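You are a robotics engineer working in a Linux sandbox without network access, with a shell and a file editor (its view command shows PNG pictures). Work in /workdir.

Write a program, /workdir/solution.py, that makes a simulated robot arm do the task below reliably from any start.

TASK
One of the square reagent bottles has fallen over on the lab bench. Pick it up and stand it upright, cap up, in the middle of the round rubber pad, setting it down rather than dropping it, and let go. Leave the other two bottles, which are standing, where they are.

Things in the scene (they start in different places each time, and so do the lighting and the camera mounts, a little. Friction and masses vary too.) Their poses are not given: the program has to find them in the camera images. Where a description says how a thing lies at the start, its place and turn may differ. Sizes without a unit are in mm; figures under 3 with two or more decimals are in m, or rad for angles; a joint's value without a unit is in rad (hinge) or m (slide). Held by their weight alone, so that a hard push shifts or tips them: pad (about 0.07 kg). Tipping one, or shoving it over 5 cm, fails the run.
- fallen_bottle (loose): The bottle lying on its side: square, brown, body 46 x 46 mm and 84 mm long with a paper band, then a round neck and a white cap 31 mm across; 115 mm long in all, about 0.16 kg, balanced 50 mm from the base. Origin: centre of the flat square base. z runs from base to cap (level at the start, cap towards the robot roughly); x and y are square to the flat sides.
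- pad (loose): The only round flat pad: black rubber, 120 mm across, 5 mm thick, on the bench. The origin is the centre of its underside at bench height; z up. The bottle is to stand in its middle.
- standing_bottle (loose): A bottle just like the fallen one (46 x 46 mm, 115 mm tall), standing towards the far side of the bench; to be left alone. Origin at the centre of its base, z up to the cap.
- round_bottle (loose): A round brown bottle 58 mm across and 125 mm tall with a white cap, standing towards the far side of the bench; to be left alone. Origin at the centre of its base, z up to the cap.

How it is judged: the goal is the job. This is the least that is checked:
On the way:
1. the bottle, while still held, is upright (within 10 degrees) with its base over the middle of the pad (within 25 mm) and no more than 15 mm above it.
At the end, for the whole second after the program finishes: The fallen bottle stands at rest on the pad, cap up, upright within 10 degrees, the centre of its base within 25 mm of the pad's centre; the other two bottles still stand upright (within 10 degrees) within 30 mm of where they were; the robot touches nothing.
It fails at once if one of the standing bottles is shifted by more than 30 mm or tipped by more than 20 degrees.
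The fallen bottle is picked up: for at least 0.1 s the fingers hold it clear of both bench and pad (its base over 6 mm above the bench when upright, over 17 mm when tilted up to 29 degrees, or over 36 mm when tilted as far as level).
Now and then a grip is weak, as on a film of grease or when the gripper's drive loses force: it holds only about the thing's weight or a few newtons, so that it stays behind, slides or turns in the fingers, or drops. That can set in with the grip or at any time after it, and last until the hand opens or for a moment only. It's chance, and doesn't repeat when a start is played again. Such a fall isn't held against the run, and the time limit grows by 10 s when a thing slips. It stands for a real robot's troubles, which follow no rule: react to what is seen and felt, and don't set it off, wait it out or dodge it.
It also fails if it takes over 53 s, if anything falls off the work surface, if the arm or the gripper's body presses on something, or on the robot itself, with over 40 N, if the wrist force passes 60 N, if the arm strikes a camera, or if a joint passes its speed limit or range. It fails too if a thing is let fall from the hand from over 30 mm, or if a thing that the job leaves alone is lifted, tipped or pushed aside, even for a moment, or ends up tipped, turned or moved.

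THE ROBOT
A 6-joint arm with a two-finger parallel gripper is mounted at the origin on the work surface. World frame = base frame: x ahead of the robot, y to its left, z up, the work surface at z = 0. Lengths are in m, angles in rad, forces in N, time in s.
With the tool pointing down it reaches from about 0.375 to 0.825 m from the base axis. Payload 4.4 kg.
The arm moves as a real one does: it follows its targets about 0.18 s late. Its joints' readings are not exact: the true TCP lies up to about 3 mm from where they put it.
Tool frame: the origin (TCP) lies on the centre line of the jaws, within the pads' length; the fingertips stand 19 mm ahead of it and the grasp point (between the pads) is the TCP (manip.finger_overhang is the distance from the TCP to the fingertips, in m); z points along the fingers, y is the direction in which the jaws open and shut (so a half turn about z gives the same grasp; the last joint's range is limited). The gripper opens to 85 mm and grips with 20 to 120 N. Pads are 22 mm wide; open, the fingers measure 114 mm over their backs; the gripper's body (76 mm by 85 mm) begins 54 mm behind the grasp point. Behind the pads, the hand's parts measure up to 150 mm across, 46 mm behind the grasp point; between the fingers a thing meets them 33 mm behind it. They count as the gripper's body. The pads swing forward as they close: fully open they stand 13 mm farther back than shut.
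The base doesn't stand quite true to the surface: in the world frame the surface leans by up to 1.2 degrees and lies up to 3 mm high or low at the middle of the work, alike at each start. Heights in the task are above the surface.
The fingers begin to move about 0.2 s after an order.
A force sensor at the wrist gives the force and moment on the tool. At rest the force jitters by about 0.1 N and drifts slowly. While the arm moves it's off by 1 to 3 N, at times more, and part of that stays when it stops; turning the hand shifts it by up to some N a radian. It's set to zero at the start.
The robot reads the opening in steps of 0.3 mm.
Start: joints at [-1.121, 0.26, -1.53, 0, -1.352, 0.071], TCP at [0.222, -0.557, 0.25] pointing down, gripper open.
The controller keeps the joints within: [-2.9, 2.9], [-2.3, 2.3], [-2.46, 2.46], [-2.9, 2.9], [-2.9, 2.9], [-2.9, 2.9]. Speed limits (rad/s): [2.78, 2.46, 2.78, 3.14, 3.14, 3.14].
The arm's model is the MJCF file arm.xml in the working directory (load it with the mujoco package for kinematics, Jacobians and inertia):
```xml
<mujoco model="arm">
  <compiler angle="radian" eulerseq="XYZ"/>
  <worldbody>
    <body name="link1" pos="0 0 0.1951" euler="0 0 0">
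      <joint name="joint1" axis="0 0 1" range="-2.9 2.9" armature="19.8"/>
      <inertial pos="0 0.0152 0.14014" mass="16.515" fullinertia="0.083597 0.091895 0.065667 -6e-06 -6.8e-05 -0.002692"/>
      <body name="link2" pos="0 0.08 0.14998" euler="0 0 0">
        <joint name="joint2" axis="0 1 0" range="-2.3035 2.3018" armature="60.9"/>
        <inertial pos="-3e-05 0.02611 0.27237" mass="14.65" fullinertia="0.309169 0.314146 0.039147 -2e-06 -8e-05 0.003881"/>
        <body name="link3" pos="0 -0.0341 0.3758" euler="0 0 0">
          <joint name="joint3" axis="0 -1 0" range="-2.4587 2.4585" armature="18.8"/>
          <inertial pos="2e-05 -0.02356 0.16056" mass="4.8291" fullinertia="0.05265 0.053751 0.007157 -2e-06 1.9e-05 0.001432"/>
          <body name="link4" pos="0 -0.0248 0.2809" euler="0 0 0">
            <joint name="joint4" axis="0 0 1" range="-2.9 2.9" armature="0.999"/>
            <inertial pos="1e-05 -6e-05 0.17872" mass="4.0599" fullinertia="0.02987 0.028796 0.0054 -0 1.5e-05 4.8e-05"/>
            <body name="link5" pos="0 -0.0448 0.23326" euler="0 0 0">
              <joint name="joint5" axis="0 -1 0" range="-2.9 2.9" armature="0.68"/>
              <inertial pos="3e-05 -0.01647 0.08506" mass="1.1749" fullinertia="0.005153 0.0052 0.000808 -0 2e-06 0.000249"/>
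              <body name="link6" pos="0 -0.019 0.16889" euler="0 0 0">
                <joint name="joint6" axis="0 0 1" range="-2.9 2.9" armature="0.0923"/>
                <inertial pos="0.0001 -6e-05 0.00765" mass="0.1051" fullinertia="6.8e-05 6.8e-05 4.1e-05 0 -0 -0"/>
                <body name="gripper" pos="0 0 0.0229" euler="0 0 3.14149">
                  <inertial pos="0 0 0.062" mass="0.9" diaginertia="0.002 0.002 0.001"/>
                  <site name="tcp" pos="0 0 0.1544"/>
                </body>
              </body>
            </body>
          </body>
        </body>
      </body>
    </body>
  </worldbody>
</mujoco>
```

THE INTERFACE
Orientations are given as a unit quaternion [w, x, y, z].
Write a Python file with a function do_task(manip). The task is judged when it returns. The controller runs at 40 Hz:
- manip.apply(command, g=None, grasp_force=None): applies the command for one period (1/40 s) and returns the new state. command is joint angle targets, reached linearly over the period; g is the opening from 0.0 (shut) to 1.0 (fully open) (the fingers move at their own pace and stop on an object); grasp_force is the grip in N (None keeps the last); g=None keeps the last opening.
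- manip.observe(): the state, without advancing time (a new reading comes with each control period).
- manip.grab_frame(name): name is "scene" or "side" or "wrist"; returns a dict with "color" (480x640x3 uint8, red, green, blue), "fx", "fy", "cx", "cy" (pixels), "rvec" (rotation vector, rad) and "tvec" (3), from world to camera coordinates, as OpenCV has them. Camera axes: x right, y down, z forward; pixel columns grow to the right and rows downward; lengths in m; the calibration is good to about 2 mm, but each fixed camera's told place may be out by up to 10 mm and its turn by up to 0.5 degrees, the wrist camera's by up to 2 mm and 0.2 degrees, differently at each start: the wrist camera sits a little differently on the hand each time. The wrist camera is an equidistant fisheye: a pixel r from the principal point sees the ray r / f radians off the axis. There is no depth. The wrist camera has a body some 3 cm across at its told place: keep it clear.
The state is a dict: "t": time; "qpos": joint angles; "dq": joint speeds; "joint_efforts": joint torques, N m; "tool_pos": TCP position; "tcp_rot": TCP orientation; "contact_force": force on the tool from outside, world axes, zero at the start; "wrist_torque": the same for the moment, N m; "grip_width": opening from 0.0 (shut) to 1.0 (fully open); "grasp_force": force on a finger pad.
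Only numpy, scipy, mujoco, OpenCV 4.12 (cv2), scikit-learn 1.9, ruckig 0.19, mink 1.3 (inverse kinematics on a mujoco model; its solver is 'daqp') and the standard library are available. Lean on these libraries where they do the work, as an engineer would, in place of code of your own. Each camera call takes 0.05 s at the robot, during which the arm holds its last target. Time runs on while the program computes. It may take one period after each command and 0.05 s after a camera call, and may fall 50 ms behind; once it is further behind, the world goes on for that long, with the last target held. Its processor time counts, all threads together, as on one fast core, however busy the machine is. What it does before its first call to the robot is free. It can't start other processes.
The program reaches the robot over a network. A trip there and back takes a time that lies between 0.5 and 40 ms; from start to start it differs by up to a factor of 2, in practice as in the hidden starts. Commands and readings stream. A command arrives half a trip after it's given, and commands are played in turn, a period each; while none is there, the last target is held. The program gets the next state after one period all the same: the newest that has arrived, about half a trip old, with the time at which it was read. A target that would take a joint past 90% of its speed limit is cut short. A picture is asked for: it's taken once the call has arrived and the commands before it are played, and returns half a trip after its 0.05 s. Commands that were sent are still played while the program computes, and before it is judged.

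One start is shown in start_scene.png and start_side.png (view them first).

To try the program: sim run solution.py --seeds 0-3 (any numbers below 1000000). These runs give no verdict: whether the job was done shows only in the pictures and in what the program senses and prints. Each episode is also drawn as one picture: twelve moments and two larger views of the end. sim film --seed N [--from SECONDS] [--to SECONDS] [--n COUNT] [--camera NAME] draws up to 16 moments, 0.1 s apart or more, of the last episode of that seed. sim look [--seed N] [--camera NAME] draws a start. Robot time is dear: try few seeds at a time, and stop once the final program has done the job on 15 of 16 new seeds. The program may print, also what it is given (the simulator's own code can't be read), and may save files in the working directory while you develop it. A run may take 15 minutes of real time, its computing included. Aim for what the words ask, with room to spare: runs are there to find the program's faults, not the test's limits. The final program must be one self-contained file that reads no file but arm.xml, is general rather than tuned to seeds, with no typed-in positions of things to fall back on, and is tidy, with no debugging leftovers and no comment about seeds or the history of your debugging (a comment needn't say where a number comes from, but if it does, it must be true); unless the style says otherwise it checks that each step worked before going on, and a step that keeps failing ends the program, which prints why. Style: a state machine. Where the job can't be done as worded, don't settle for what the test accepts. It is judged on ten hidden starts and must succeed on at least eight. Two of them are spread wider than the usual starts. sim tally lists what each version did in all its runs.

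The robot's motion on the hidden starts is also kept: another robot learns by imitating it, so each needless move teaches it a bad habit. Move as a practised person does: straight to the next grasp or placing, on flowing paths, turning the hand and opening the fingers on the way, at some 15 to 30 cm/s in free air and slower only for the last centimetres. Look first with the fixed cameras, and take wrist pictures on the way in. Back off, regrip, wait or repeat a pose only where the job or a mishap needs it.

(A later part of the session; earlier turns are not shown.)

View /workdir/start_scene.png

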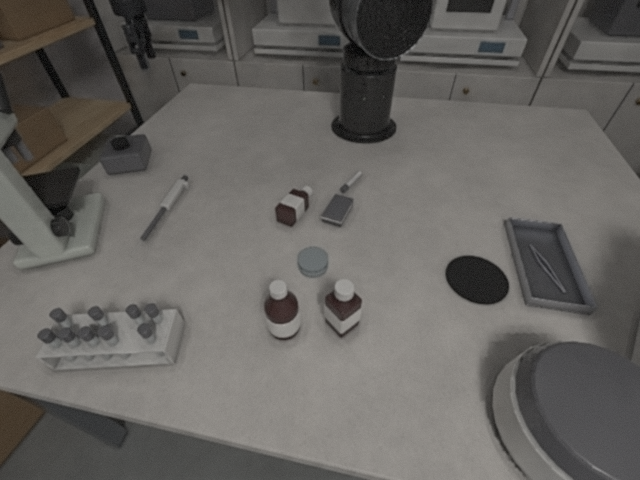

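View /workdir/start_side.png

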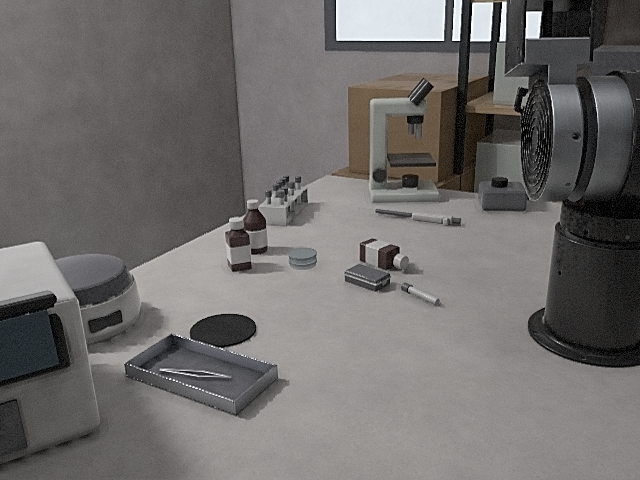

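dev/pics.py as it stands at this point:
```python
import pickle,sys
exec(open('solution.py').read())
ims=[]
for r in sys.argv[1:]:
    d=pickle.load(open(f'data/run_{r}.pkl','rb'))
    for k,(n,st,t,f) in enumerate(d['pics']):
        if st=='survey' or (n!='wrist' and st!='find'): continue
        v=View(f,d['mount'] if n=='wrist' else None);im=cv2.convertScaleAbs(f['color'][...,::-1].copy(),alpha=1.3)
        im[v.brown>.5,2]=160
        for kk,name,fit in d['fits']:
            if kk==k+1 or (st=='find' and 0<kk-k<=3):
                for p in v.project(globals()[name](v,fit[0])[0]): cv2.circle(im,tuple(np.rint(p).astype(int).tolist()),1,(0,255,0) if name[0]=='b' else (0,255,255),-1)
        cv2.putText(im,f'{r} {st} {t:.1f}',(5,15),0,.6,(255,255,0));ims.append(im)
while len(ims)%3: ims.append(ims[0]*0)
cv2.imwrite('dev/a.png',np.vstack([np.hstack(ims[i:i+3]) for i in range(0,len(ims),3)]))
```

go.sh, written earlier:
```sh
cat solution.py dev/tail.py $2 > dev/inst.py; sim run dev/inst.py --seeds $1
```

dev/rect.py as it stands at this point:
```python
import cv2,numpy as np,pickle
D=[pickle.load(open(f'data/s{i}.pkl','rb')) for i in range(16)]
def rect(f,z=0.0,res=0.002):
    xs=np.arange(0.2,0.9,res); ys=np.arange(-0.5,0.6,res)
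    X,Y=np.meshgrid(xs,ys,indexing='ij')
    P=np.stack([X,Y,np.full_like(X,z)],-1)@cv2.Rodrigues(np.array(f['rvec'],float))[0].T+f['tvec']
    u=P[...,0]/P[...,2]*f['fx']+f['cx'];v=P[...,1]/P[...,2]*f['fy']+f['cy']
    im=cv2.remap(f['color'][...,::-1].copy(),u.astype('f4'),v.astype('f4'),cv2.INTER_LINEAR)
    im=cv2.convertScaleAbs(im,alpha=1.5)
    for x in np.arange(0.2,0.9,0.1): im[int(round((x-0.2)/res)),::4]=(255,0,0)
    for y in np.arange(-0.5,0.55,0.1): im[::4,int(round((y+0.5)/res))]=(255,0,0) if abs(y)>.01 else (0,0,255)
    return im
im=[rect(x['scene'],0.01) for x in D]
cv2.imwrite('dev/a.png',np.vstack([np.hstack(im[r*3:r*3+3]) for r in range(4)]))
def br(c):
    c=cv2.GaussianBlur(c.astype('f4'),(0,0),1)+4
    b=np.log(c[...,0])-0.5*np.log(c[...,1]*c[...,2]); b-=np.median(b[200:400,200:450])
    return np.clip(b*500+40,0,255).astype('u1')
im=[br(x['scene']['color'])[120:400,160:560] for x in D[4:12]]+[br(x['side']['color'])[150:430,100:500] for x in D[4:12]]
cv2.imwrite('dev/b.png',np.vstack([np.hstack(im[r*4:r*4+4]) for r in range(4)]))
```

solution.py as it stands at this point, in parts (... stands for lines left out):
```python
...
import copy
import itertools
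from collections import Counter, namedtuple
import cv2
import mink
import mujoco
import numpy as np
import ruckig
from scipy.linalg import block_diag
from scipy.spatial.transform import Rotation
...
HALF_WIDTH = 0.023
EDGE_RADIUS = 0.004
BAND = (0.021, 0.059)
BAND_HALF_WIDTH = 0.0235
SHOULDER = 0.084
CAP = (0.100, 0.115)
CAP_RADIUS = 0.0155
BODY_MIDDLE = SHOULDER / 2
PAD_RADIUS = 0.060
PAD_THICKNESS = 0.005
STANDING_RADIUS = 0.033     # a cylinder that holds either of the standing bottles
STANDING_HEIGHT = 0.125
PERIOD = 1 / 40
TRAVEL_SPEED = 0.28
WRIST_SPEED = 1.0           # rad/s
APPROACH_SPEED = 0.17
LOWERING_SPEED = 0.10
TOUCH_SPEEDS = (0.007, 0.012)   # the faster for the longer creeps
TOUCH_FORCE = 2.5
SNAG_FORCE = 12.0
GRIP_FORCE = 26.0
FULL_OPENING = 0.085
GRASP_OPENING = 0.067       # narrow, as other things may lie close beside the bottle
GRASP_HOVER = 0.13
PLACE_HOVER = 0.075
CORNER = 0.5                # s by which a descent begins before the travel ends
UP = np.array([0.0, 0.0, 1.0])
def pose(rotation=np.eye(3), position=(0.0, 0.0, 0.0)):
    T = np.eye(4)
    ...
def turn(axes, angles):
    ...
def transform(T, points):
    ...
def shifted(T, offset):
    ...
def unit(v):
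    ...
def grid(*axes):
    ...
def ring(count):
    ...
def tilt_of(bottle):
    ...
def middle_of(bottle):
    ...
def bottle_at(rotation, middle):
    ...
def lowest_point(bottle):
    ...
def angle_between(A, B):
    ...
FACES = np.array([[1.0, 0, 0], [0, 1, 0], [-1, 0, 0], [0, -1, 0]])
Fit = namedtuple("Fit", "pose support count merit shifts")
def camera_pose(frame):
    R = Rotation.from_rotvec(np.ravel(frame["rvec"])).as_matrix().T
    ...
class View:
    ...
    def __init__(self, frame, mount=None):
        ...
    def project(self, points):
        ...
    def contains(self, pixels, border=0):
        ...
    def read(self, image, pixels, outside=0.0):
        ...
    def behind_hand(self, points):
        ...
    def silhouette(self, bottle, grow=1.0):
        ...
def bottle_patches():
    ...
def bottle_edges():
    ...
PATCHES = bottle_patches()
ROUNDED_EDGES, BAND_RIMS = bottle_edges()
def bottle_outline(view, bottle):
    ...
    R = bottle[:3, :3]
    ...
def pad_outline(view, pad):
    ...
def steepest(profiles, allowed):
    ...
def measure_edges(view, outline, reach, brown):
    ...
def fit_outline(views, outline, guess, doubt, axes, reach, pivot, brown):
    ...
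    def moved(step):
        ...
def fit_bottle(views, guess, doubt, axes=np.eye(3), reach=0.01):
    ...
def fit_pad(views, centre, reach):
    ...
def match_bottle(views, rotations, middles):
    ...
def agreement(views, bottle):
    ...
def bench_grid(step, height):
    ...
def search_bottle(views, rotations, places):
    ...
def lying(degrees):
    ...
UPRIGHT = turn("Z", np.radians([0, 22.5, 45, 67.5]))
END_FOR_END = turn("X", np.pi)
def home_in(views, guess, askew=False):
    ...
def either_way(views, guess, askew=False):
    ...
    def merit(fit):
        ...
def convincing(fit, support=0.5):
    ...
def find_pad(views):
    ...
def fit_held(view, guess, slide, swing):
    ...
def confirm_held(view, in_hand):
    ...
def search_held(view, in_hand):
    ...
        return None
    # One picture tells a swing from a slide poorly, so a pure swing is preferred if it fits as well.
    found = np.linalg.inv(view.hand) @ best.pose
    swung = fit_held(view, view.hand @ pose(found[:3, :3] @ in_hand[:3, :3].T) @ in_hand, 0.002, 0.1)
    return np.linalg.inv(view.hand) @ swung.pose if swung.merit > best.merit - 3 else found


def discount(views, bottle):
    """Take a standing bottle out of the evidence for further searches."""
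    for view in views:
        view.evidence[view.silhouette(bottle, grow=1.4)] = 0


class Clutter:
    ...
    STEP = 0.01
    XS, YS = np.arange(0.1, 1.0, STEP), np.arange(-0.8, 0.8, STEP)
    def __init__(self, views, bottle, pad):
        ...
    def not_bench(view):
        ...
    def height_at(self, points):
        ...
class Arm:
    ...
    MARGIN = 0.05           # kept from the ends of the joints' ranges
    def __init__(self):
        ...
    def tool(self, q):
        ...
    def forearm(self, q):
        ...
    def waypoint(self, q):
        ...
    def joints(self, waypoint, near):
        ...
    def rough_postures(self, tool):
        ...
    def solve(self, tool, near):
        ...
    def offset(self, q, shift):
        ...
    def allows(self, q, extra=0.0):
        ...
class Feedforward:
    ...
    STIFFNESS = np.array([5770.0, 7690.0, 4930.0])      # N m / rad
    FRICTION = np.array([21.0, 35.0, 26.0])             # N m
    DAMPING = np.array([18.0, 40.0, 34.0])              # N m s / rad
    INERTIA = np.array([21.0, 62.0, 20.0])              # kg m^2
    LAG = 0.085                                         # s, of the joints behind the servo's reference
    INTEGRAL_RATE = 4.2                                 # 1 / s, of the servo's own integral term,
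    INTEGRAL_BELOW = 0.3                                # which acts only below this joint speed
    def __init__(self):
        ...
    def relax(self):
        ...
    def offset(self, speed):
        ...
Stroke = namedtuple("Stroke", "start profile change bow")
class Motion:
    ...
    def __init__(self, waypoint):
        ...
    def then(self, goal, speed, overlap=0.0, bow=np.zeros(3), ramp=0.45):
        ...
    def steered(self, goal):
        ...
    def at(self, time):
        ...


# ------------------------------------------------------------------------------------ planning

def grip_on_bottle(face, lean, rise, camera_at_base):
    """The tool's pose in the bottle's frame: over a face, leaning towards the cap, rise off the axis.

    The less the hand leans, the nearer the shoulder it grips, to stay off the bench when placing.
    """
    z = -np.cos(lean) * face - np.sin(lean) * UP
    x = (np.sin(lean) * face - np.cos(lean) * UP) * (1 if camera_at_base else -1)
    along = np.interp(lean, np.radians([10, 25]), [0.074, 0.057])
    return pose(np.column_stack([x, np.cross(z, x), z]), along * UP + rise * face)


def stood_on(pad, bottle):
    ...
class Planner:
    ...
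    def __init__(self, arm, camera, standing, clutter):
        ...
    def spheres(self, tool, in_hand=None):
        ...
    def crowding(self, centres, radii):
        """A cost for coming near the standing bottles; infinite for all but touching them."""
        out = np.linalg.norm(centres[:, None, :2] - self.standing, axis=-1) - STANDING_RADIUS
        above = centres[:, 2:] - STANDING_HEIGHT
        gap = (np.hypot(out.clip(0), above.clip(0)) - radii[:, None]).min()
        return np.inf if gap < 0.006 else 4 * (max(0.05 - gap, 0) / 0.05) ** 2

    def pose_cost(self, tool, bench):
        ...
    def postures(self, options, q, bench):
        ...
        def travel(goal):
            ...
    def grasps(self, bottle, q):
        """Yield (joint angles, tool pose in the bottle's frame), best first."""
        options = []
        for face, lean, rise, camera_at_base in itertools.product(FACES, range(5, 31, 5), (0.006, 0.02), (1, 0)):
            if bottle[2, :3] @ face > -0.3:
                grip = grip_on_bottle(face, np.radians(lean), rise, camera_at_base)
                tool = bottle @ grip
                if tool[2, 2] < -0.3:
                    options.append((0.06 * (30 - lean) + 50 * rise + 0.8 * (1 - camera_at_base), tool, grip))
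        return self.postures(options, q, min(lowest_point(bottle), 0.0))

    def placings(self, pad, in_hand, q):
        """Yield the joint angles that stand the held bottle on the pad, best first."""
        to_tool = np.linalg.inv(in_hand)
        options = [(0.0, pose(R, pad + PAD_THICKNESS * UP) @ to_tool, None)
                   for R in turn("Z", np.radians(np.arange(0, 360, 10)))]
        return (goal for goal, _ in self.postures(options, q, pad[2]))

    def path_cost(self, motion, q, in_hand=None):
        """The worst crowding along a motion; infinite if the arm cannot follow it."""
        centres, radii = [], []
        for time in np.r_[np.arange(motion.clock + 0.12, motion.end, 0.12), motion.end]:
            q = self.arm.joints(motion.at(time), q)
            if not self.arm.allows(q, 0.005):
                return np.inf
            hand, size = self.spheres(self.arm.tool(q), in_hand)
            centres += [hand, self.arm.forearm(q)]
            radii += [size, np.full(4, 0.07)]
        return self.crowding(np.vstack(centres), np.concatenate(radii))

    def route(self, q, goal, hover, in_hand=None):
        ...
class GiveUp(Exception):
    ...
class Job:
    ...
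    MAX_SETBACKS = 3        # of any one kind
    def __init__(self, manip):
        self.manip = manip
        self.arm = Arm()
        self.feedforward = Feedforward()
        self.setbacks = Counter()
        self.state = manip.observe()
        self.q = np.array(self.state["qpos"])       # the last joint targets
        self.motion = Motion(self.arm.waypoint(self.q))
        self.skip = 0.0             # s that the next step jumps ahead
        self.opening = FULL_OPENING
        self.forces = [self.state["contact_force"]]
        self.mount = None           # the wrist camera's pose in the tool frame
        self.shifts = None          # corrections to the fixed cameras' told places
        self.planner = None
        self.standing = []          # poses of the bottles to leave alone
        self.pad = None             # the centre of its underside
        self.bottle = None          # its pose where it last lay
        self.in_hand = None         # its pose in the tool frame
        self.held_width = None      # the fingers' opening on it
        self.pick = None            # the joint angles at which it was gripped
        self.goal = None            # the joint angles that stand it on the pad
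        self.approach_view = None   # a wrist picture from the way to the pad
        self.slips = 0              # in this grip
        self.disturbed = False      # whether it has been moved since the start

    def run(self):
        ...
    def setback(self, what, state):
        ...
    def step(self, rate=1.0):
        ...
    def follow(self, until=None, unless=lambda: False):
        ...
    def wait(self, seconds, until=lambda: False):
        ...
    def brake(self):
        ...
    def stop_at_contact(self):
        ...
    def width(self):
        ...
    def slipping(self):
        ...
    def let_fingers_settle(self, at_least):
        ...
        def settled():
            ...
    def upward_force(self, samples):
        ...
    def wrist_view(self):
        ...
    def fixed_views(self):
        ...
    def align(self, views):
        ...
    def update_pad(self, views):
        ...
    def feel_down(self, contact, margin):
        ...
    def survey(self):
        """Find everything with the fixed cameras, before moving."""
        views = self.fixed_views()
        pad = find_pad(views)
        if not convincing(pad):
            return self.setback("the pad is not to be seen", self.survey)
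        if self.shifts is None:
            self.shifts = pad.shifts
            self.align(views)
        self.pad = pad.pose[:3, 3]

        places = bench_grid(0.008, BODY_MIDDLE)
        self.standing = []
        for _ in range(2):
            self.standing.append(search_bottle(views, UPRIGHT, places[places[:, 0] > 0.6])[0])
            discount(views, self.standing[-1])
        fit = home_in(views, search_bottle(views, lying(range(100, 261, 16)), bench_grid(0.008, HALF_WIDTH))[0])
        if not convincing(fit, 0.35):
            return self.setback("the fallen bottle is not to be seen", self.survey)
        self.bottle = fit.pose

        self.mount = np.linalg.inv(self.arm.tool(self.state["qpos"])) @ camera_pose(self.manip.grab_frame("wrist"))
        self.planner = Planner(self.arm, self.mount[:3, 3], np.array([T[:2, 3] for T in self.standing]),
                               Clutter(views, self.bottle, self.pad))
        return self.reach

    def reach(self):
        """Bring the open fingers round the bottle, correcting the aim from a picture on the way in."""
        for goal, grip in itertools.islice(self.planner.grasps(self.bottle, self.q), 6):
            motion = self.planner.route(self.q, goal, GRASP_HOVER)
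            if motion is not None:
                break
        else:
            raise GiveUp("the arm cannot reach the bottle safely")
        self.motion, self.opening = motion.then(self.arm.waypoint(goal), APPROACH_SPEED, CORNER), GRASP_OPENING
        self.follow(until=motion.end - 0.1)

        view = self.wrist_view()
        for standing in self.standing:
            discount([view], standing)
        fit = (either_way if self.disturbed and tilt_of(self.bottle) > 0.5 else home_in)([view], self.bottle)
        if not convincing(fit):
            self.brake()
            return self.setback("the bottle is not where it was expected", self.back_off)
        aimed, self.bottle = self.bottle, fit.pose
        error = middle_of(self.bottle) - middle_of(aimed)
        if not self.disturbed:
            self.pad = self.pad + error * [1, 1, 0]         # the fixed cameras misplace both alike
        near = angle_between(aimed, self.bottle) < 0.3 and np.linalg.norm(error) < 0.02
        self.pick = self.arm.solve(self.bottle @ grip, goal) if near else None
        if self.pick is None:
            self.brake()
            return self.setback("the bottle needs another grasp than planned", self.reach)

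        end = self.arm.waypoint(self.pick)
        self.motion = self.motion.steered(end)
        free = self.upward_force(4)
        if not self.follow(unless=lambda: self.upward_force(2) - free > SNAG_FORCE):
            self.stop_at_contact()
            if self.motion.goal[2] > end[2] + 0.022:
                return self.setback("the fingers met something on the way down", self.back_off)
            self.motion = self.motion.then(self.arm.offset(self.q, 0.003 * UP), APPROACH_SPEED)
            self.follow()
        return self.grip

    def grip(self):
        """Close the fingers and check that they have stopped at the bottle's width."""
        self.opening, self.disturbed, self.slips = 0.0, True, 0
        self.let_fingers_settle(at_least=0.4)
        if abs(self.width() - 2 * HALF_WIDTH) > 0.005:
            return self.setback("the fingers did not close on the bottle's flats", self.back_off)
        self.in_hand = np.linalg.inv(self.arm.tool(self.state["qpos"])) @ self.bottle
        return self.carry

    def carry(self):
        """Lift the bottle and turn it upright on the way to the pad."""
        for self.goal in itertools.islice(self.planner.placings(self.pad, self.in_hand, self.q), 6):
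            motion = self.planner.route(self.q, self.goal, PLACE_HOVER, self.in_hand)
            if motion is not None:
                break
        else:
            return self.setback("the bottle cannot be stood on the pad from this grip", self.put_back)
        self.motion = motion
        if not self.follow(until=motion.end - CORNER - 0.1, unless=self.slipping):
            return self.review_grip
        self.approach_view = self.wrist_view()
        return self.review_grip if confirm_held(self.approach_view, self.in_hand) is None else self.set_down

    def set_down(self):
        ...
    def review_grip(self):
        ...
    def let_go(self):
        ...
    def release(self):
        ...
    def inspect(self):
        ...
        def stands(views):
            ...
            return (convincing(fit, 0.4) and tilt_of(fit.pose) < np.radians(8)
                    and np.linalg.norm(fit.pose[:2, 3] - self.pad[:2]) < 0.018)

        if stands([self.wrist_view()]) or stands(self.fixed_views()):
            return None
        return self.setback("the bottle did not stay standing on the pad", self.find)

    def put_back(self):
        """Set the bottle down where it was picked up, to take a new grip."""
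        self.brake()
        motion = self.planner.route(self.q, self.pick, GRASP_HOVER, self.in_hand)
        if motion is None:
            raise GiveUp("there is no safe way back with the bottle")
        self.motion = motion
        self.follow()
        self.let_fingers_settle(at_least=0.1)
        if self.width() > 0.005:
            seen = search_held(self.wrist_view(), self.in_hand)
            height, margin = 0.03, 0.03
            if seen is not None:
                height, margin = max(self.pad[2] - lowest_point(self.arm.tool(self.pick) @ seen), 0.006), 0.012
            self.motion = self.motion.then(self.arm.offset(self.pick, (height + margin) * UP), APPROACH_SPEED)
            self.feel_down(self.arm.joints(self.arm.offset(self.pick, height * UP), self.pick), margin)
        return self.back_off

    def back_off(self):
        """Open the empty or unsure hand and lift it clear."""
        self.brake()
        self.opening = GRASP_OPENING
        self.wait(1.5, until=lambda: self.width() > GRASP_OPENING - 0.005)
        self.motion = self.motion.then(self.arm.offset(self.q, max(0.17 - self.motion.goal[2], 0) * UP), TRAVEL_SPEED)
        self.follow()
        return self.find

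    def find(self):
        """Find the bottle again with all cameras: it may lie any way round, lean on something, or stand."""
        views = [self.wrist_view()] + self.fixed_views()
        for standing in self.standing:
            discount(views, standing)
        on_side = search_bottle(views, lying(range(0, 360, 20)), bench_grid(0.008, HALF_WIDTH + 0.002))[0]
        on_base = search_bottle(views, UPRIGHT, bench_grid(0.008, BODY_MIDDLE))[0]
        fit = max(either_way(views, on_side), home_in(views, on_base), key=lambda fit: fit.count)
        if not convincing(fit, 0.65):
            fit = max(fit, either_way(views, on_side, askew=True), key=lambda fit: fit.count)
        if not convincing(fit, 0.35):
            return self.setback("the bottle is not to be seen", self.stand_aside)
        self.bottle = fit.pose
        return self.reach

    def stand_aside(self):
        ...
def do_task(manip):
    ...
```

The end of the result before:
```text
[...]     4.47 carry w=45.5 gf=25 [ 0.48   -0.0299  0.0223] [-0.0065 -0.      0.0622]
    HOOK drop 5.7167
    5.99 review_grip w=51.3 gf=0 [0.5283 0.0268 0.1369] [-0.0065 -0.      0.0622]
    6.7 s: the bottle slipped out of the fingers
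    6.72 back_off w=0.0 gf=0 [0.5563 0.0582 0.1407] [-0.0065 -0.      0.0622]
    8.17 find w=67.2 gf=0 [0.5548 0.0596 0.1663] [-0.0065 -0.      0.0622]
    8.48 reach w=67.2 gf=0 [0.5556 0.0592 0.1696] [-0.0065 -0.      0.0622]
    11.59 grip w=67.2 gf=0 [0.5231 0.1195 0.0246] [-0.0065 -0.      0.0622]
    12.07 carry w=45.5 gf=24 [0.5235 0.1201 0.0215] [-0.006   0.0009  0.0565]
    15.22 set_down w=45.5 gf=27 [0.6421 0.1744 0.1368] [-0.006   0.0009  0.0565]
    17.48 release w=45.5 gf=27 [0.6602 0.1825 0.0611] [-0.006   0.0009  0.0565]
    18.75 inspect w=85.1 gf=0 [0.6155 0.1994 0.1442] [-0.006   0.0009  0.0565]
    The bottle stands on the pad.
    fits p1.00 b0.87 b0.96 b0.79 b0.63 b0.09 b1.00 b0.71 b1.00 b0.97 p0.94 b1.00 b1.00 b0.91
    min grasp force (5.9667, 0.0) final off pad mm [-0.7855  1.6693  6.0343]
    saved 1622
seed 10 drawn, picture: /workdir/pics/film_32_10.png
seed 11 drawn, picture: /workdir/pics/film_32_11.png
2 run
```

```bash
cd /workdir; python dev/pics.py 2153
```

View /workdir/dev/a.png

View /workdir/pics/film_32_11.png

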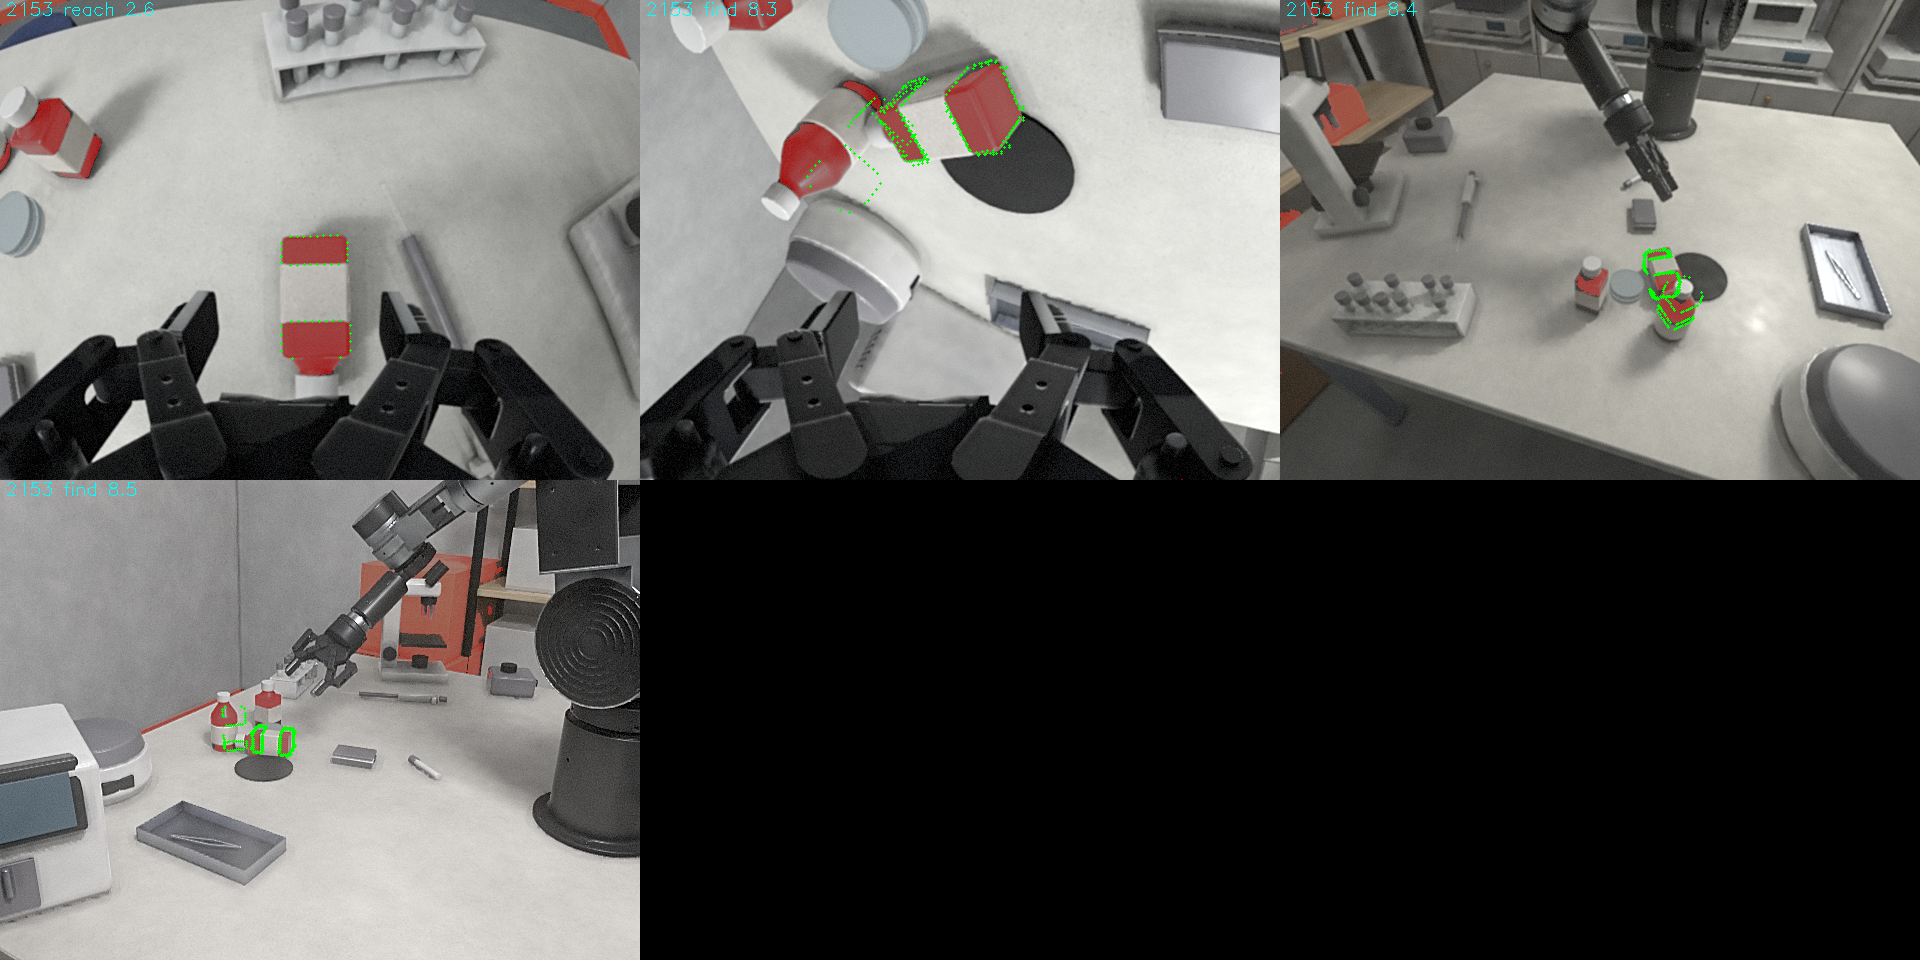

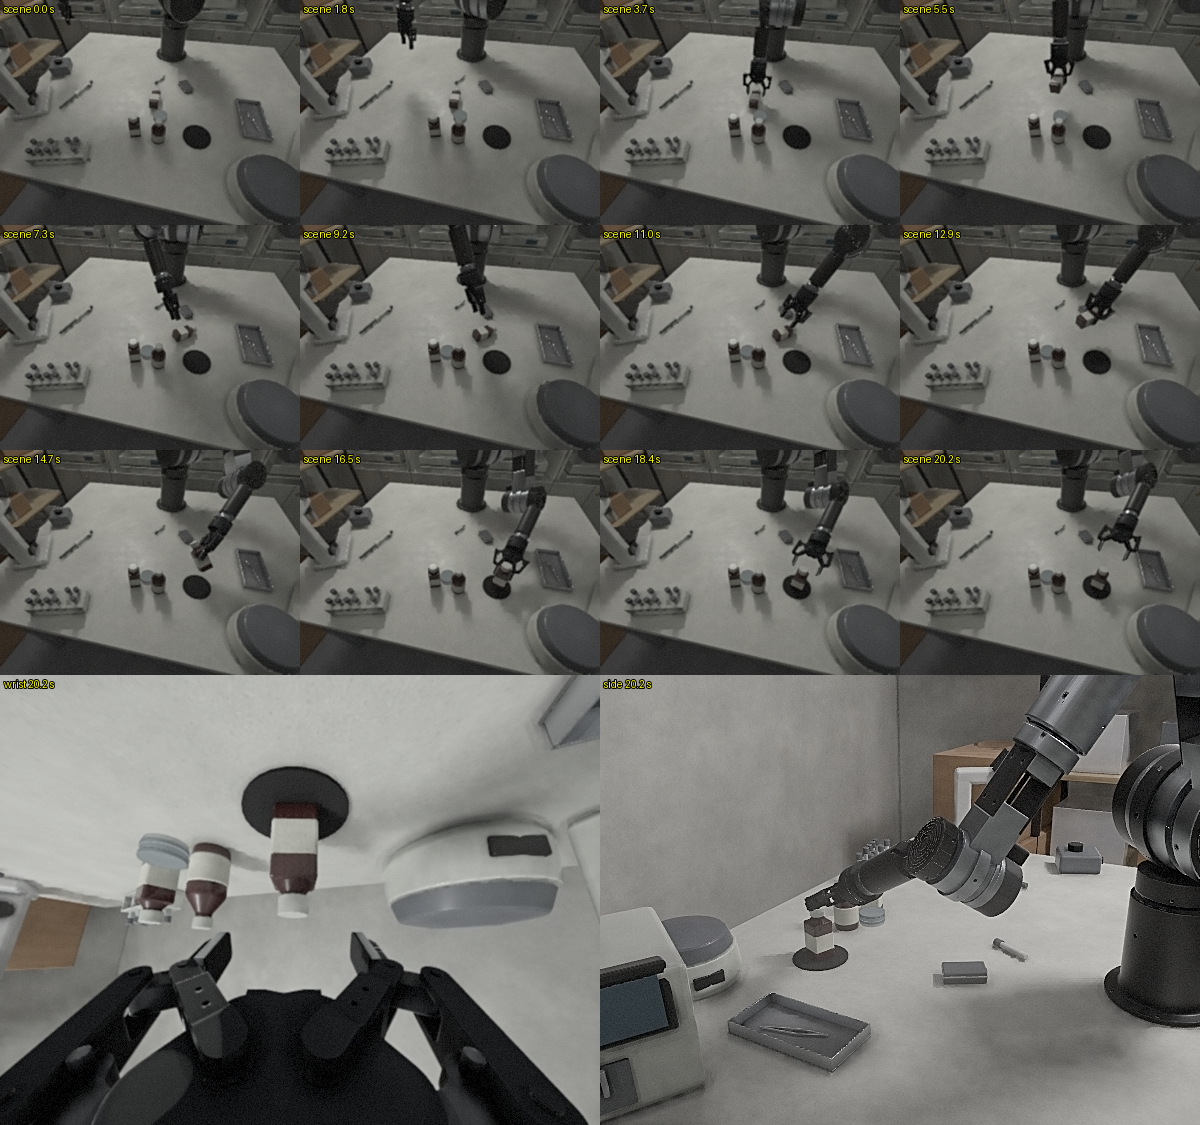

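```bash
cd /workdir; cat > dev/stand.py <<'E'
import pickle,glob
exec(open('solution.py').read())
class Fake:
    def __init__(s,d): s.d=d
    def observe(s): return s.d['state']
    def grab_frame(s,n): return s.d[n]
ims=[]
for i in range(16):
    d=pickle.load(open(f'data/s{i}.pkl','rb'));j=Job(Fake(d));j.survey();V=j.fixed_views();row=[]
    for v,n in zip(V,('scene','side')):
        im=cv2.resize(cv2.convertScaleAbs(d[n]['color'][...,::-1].copy(),alpha=1.5),None,fx=2,fy=2)
        for T in j.standing:
            for z,r in((0,.033),(.12,.0155)): cv2.polylines(im,[np.int32(v.project(T[:3,3]*[1,1,0]+ring(24)*r+(z-.003)*UP)*2+.5)],True,(0,255,0))
        c=np.int32(v.project(np.mean([T[:3,3] for T in j.standing],0)+.05*UP)*2);w=150 if n=='scene' else 90
        row.append(im[c[1]-110:c[1]+110,c[0]-w:c[0]+w])
    ims.append(np.hstack(row))
cv2.imwrite('dev/a.png',np.vstack([np.hstack(ims[r*4:r*4+4]) for r in range(4)]))
E
python dev/stand.py
```

View /workdir/dev/a.png

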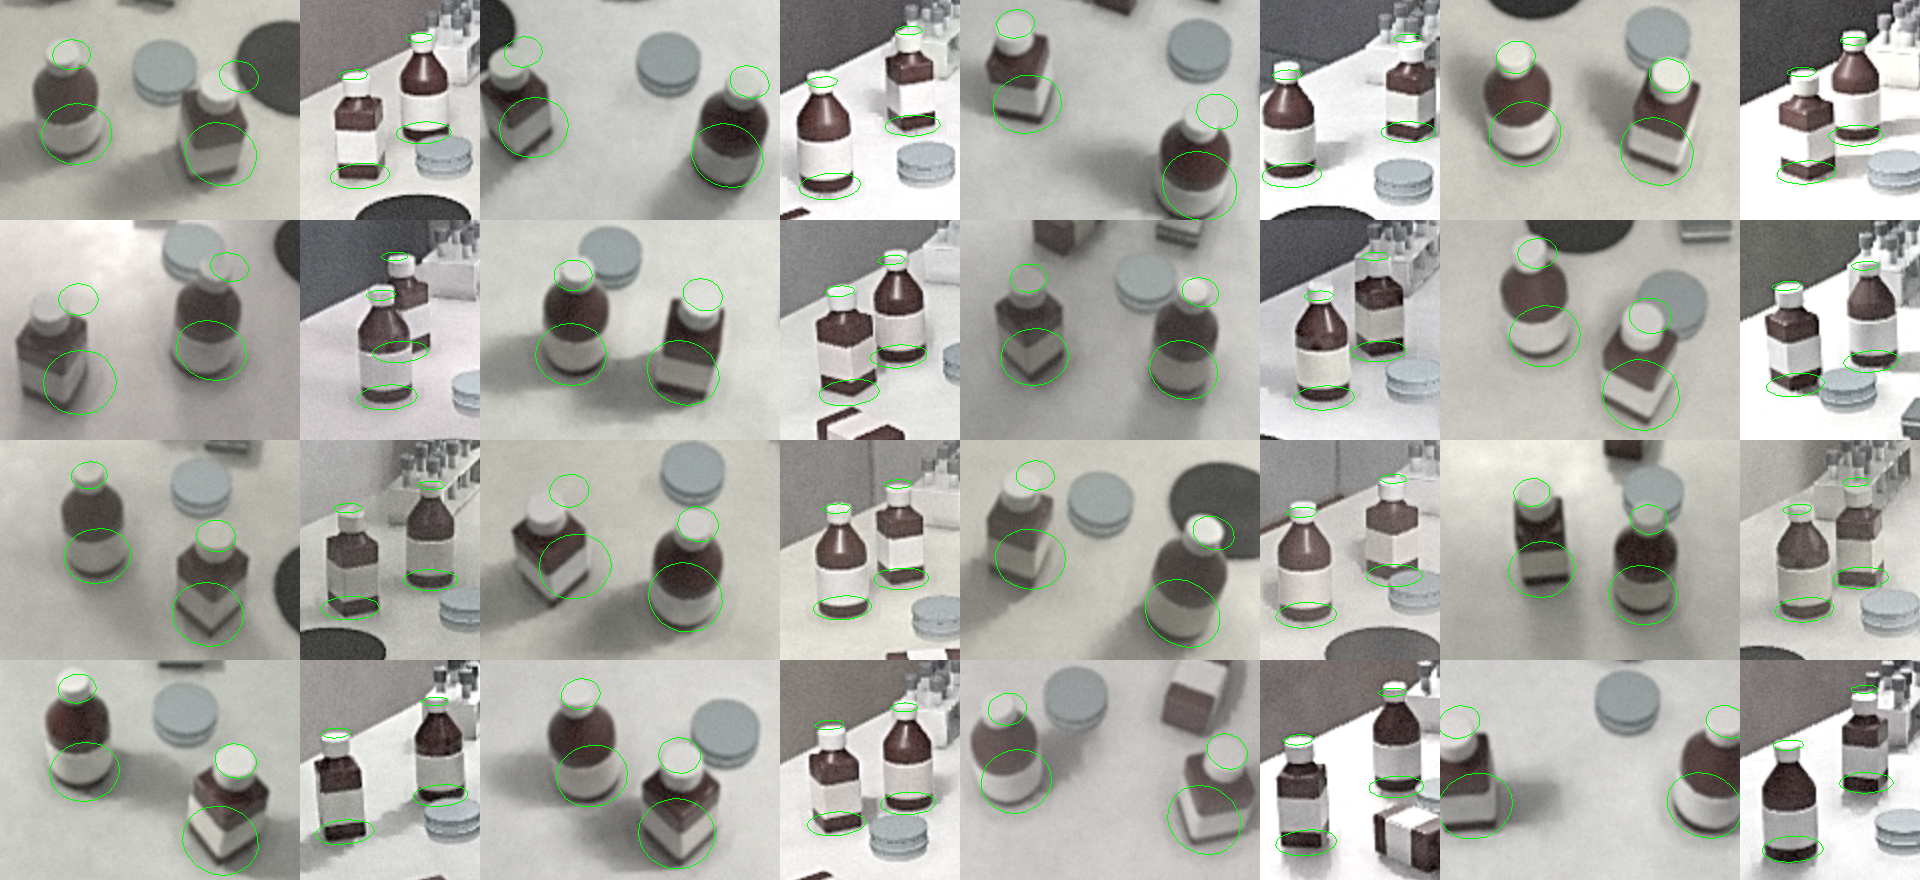

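```bash
cd /workdir; python - <<'E'
exec(open('dev/ed.py').read())
rep("def discount(",'''def find_standing(views):
    """The best match for a standing bottle on the far side, centred on its shoulders in each view."""
    places = bench_grid(0.008, BODY_MIDDLE)
    bottle = search_bottle(views, UPRIGHT, places[places[:, 0] > 0.6])[0]
    window = grid(np.linspace(-0.034, 0.034, 21), np.linspace(0.06, 0.1, 9))
    for view in views * 4:
        across = unit(np.cross(UP, bottle[:3, 3] - view.centre))
        glass = view.read(view.evidence, view.project(bottle[:3, 3] + window @ [across, UP])).clip(0)
        bottle = shifted(bottle, across * (glass @ window[:, 0]) / (glass.sum() + 5))
    return bottle


def discount(''')
rep('''        places = bench_grid(0.008, BODY_MIDDLE)
        self.standing = []
        for _ in range(2):
            self.standing.append(search_bottle(views, UPRIGHT, places[places[:, 0] > 0.6])[0])
''','''        self.standing = []
        for _ in range(2):
            self.standing.append(find_standing(views))
''')
rep('''    The less the hand leans, the nearer the shoulder it grips, to stay off the bench when placing.
''','''    The less the hand leans, the nearer the shoulder it grips, to stay off the bench when placing.
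    A negative lean is no use for standing the bottle up, but can fetch it out of a tight spot.
''')
rep("np.interp(lean, np.radians([10, 25]), [0.074, 0.057])","np.interp(lean, np.radians([-25, -10, 5, 10, 25]), [0.033, 0.04, 0.074, 0.074, 0.057])")
rep('''        for face, lean, rise, camera_at_base in itertools.product(FACES, range(5, 31, 5), (0.006, 0.02), (1, 0)):
''','''        leans = (30, 25, 20, 15, 10, 5, -10, -25)
        for face, lean, rise, camera_at_base in itertools.product(FACES, leans, (0.006, 0.02), (True, False)):
''')
rep('''                    options.append((0.06 * (30 - lean) + 50 * rise + 0.8 * (1 - camera_at_base), tool, grip))
''','''                    cost = (0.06 * (30 - lean) if lean > 0 else 4) + 50 * rise + (0 if camera_at_base else 0.8)
                    options.append((cost, tool, grip))
''')
between("    def placings(","    def path_cost",'''    def placings(self, targets, in_hand, q):
        """Yield (joint angles, target) that put the held bottle in one of some resting poses, best first."""
        options = [(cost, target @ np.linalg.inv(in_hand), target) for cost, target in targets]
        return self.postures(options, q, min(lowest_point(targets[0][1]), 0.0))

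    def first_route(self, options, q, hover, in_hand=None):
        """The first of some (goal, tag) options that there is a route to, as (route, goal, tag)."""
        for goal, tag in itertools.islice(options, 12):
            motion = self.route(q, goal, hover, in_hand)
            if motion is not None:
                return motion, goal, tag
        return None, None, None

''')
rep("return np.inf if gap < 0.006 else 4 * (max(0.05 - gap, 0) / 0.05) ** 2","return np.inf if gap < 0.006 else 5 * (max(0.05 - gap, 0) / 0.05) ** 2")
between("        for goal, grip in itertools.islice(self.planner.grasps","        self.motion, self.opening = motion.then",'''        motion, goal, grip = self.planner.first_route(self.planner.grasps(self.bottle, self.q), self.q, GRASP_HOVER)
        if motion is None:
            raise GiveUp("the arm cannot reach the bottle safely")
''')
between("        for self.goal in itertools.islice","        self.motion = motion\n        if not self.follow(until=motion.end - CORNER",'''        targets = [(0.0, pose(R, self.pad + PAD_THICKNESS * UP)) for R in turn("Z", np.radians(range(0, 360, 10)))]
        motion, self.goal, _ = self.planner.first_route(self.planner.placings(targets, self.in_hand, self.q),
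                                                        self.q, PLACE_HOVER, self.in_hand)
        if motion is None:
            return self.setback("the bottle cannot be stood on the pad from this grip", self.put_back)
''')
between("    def put_back","    def back_off",'''    def put_back(self):
        """Lay the bottle down where it first lay, to take a new grip."""
        self.brake()
        targets = [(2 * abs(heading), bottle_at(turn("Z", heading) @ self.home[:3, :3] @ turn("Z", roll),
                                                middle_of(self.home)))
                   for heading, roll in grid(np.radians([0, -20, 20]), np.radians([0, 90, 180, 270]))]
        # Failing those, the hand goes back to where it took the bottle, however that hangs now.
        options = itertools.chain(itertools.islice(self.planner.placings(targets, self.in_hand, self.q), 6),
                                  [(self.pick, None)])
        motion, goal, _ = self.planner.first_route(options, self.q, GRASP_HOVER, self.in_hand)
        if motion is None:
            raise GiveUp("there is no safe way back with the bottle")
        self.motion = motion
        self.follow()
        self.let_fingers_settle(at_least=0.1)
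        if self.width() > 0.005:
            seen = search_held(self.wrist_view(), self.in_hand)
            height, margin = 0.03, 0.03
            if seen is not None:
                height = max(lowest_point(self.home) - lowest_point(self.arm.tool(goal) @ seen), 0.002)
                margin = 0.008
            self.motion = self.motion.then(self.arm.offset(goal, (height + margin) * UP), APPROACH_SPEED)
            self.feel_down(self.arm.joints(self.arm.offset(goal, height * UP), goal), margin)
        return self.back_off

''')
rep("        self.bottle = None          # its pose where it last lay\n","        self.home = None            # the fallen bottle's pose at the start\n        self.bottle = None          # its pose where it was last seen at rest\n")
rep("        if not self.disturbed:\n","        if not self.disturbed:\n            self.home = self.bottle\n")
rep("        self.bottle = fit.pose\n\n        self.mount","        self.home = self.bottle = fit.pose\n\n        self.mount")
rep("        self.opening, self.disturbed, self.slips = 0.0, True, 0","        self.opening, self.disturbed, self.slips = 0.0, True, 0")
save()
E
python dev/stand.py; sh dev/go.sh 10 dev/hook1.py;  sh dev/go.sh 12-14 dev/hook1.py
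```

View /workdir/dev/a.png

```text
seed 10: ran (19.13 s, 0.46 s of it while the program computed)
  peaks (forces smoothed over 0.04 s; joint_speed as a share of its limit): {'wrist_N': 17.05, 'joint_speed': 0.33}
  printed:
    0.00 survey w=85.1 gf=0 [ 0.2218 -0.5572  0.2497] 
    0.28 reach w=85.1 gf=0 [ 0.2218 -0.5572  0.2497] 
    3.58 grip w=67.2 gf=0 [ 0.5952 -0.2861  0.0241] 
    4.05 carry w=45.5 gf=27 [ 0.5952 -0.2862  0.0211] [-0.0072  0.0013  0.0564]
    4.65 review_grip w=41.0 gf=0 [ 0.5953 -0.2851  0.065 ] [-0.0072  0.0013  0.0564]
    5.0 s: the bottle slipped out of the fingers
    5.00 back_off w=0.0 gf=0 [ 0.5917 -0.2699  0.1228] [-0.0072  0.0013  0.0564]
    6.45 find w=67.2 gf=0 [ 0.5895 -0.2684  0.1671] [-0.0072  0.0013  0.0564]
    6.78 reach w=67.2 gf=0 [ 0.5889 -0.2671  0.1695] [-0.0072  0.0013  0.0564]
    8.46 grip w=67.2 gf=0 [ 0.5942 -0.2844  0.0249] [-0.0072  0.0013  0.0564]
    8.93 carry w=45.5 gf=26 [ 0.5942 -0.2845  0.0216] [-0.007   0.0008  0.0566]
    HOOK drop 10.6833
    10.96 review_grip w=51.3 gf=1 [ 0.5678 -0.026   0.1311] [-0.007   0.0008  0.0566]
    11.7 s: the bottle slipped out of the fingers
    11.66 back_off w=0.0 gf=0 [0.5818 0.0454 0.1339] [-0.007   0.0008  0.0566]
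    13.11 find w=67.2 gf=0 [0.5807 0.0468 0.1665] [-0.007   0.0008  0.0566]
    13.43 reach w=67.2 gf=0 [0.5813 0.0462 0.1697] [-0.007   0.0008  0.0566]
    17.08 grip w=67.2 gf=0 [0.6461 0.0702 0.0276] [-0.007   0.0008  0.0566]
    17.56 carry w=45.5 gf=27 [0.6487 0.071  0.0271] [-0.0071 -0.0003  0.034 ]
    17.6 s: the bottle cannot be stood on the pad from this grip
    17.56 put_back w=45.5 gf=27 [0.6487 0.071  0.0271] [-0.0071 -0.0003  0.034 ]
    Giving up in state 'put_back': there is no safe way back with the bottle
    fits p0.93 b0.91 b0.79 b0.90 b0.82 b0.13 b0.90 b0.57 b0.78 b0.59 b0.13 b0.72 b0.52
    min grasp force (4.65, 0.0) final off pad mm [ 72.7615 -55.2757  24.7522]
    saved 2153
seed 10 drawn, picture: /workdir/pics/film_33_10.png
1 run
seed 12: ran (14.79 s, 0.18 s of it while the program computed)
  peaks (forces smoothed over 0.04 s; joint_speed as a share of its limit): {'wrist_N': 11.46, 'joint_speed': 0.34}
  printed:
    0.00 survey w=85.1 gf=0 [ 0.2218 -0.5572  0.2497] 
    0.32 reach w=85.1 gf=0 [ 0.2218 -0.5572  0.2497] 
    4.98 grip w=67.2 gf=0 [0.5287 0.2386 0.0294] 
    5.46 carry w=45.5 gf=25 [0.5291 0.2389 0.026 ] [-0.0065 -0.0002  0.0566]
    HOOK drop 7.2833
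    7.58 review_grip w=52.0 gf=1 [0.5055 0.0441 0.13  ] [-0.0065 -0.0002  0.0566]
    8.0 s: the bottle has moved in the fingers
    8.17 carry w=49.9 gf=25 [ 0.5001 -0.0092  0.1311] [-0.0206  0.0073  0.0728]
    9.62 set_down w=49.9 gf=25 [ 0.4911 -0.0871  0.1511] [-0.0206  0.0073  0.0728]
    12.11 release w=49.9 gf=26 [ 0.4877 -0.1273  0.0705] [-0.0206  0.0073  0.0728]
    13.36 inspect w=85.1 gf=0 [ 0.4744 -0.0869  0.1539] [-0.0206  0.0073  0.0728]
    The bottle stands on the pad.
    fits p0.99 b0.76 b1.00 b0.33 b0.33 b0.50 b0.22 b0.20 b0.20 b0.12 b0.16 b0.41 b0.47 b0.78
    min grasp force (7.5833, 0.5600521730957553) final off pad mm [-3.1968  3.8663  5.2549]
    saved 1662
seed 13: ran (22.33 s, 0.15 s of it while the program computed)
  peaks (forces smoothed over 0.04 s; joint_speed as a share of its limit): {'wrist_N': 22.94, 'joint_speed': 0.34}
  printed:
    0.00 survey w=85.1 gf=0 [ 0.2218 -0.5572  0.2497] 
    0.24 reach w=85.1 gf=0 [ 0.2218 -0.5572  0.2497] 
    5.03 grip w=67.2 gf=0 [0.6057 0.2419 0.0295] 
    5.50 carry w=45.5 gf=25 [0.6058 0.2423 0.0265] [-0.0062  0.0003  0.0566]
    HOOK drop 7.5
    7.78 review_grip w=50.3 gf=0 [ 0.5568 -0.0648  0.1277] [-0.0062  0.0003  0.0566]
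    8.5 s: the bottle slipped out of the fingers
    8.53 back_off w=0.0 gf=0 [ 0.546  -0.1375  0.1301] [-0.0062  0.0003  0.0566]
    9.97 find w=67.2 gf=0 [ 0.548 -0.137  0.167] [-0.0062  0.0003  0.0566]
    10.31 reach w=67.2 gf=0 [ 0.5473 -0.1372  0.1698] [-0.0062  0.0003  0.0566]
    14.22 grip w=67.2 gf=0 [ 0.6733 -0.1628  0.0257] [-0.0062  0.0003  0.0566]
    14.70 carry w=45.5 gf=26 [ 0.6739 -0.163   0.0225] [-0.0065  0.0003  0.0684]
    17.36 set_down w=45.5 gf=27 [ 0.5564 -0.219   0.1438] [-0.0065  0.0003  0.0684]
    19.60 release w=45.5 gf=28 [ 0.5367 -0.2297  0.0684] [-0.0065  0.0003  0.0684]
    20.90 inspect w=85.1 gf=0 [ 0.5465 -0.1758  0.1536] [-0.0065  0.0003  0.0684]
    The bottle stands on the pad.
    fits p0.99 b0.94 b1.00 b0.73 b0.60 b0.17 b1.00 b0.71 b0.97 b0.97 p0.99 b1.00 b1.00 b0.81
    min grasp force (7.75, 4.3289754593500707e-10) final off pad mm [ 0.5295 -0.2683  5.3185]
    saved 1560
seed 14: ran (18.36 s, 0.05 s of it while the program computed)
  peaks (forces smoothed over 0.04 s; joint_speed as a share of its limit): {'wrist_N': 25.17, 'joint_speed': 0.35}
  printed:
    0.00 survey w=85.1 gf=0 [ 0.2218 -0.5572  0.2497] 
    0.25 reach w=85.1 gf=0 [ 0.2218 -0.5572  0.2497] 
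    4.59 grip w=67.2 gf=0 [0.6133 0.0906 0.0283] 
    5.07 carry w=45.5 gf=25 [0.6135 0.0908 0.0252] [-0.0061  0.0004  0.0568]
    HOOK drop 5.8417
    6.14 review_grip w=52.0 gf=0 [0.6032 0.0686 0.1292] [-0.0061  0.0004  0.0568]
    6.9 s: the bottle slipped out of the fingers
    6.87 back_off w=0.0 gf=0 [0.5834 0.0294 0.1334] [-0.0061  0.0004  0.0568]
    8.32 find w=67.2 gf=0 [0.5839 0.0289 0.167 ] [-0.0061  0.0004  0.0568]
    8.67 reach w=67.2 gf=0 [0.5827 0.0287 0.1695] [-0.0061  0.0004  0.0568]
    10.73 grip w=67.2 gf=0 [0.5715 0.0576 0.0289] [-0.0061  0.0004  0.0568]
    11.21 carry w=45.8 gf=25 [0.5722 0.0584 0.0248] [-0.0063  0.      0.0565]
    13.31 set_down w=45.5 gf=27 [ 0.5298 -0.0647  0.1288] [-0.0063  0.      0.0565]
    15.65 release w=45.5 gf=27 [ 0.5172 -0.1031  0.0563] [-0.0063  0.      0.0565]
    16.93 inspect w=85.1 gf=0 [ 0.5263 -0.0555  0.1395] [-0.0063  0.      0.0565]
    The bottle stands on the pad.
    fits p1.00 b0.88 b1.00 b0.78 b0.66 b0.11 b1.00 b0.76 b0.91 b0.94 p0.78 b1.00 b0.97 b0.53
    min grasp force (6.1167, 0.0) final off pad mm [-0.0703 -0.0791  4.9508]
    saved 1787
seed 12 drawn, picture: /workdir/pics/film_36_12.png
seed 13 drawn, picture: /workdir/pics/film_36_13.png
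seed 14 drawn, picture: /workdir/pics/film_36_14.png
3 run
```

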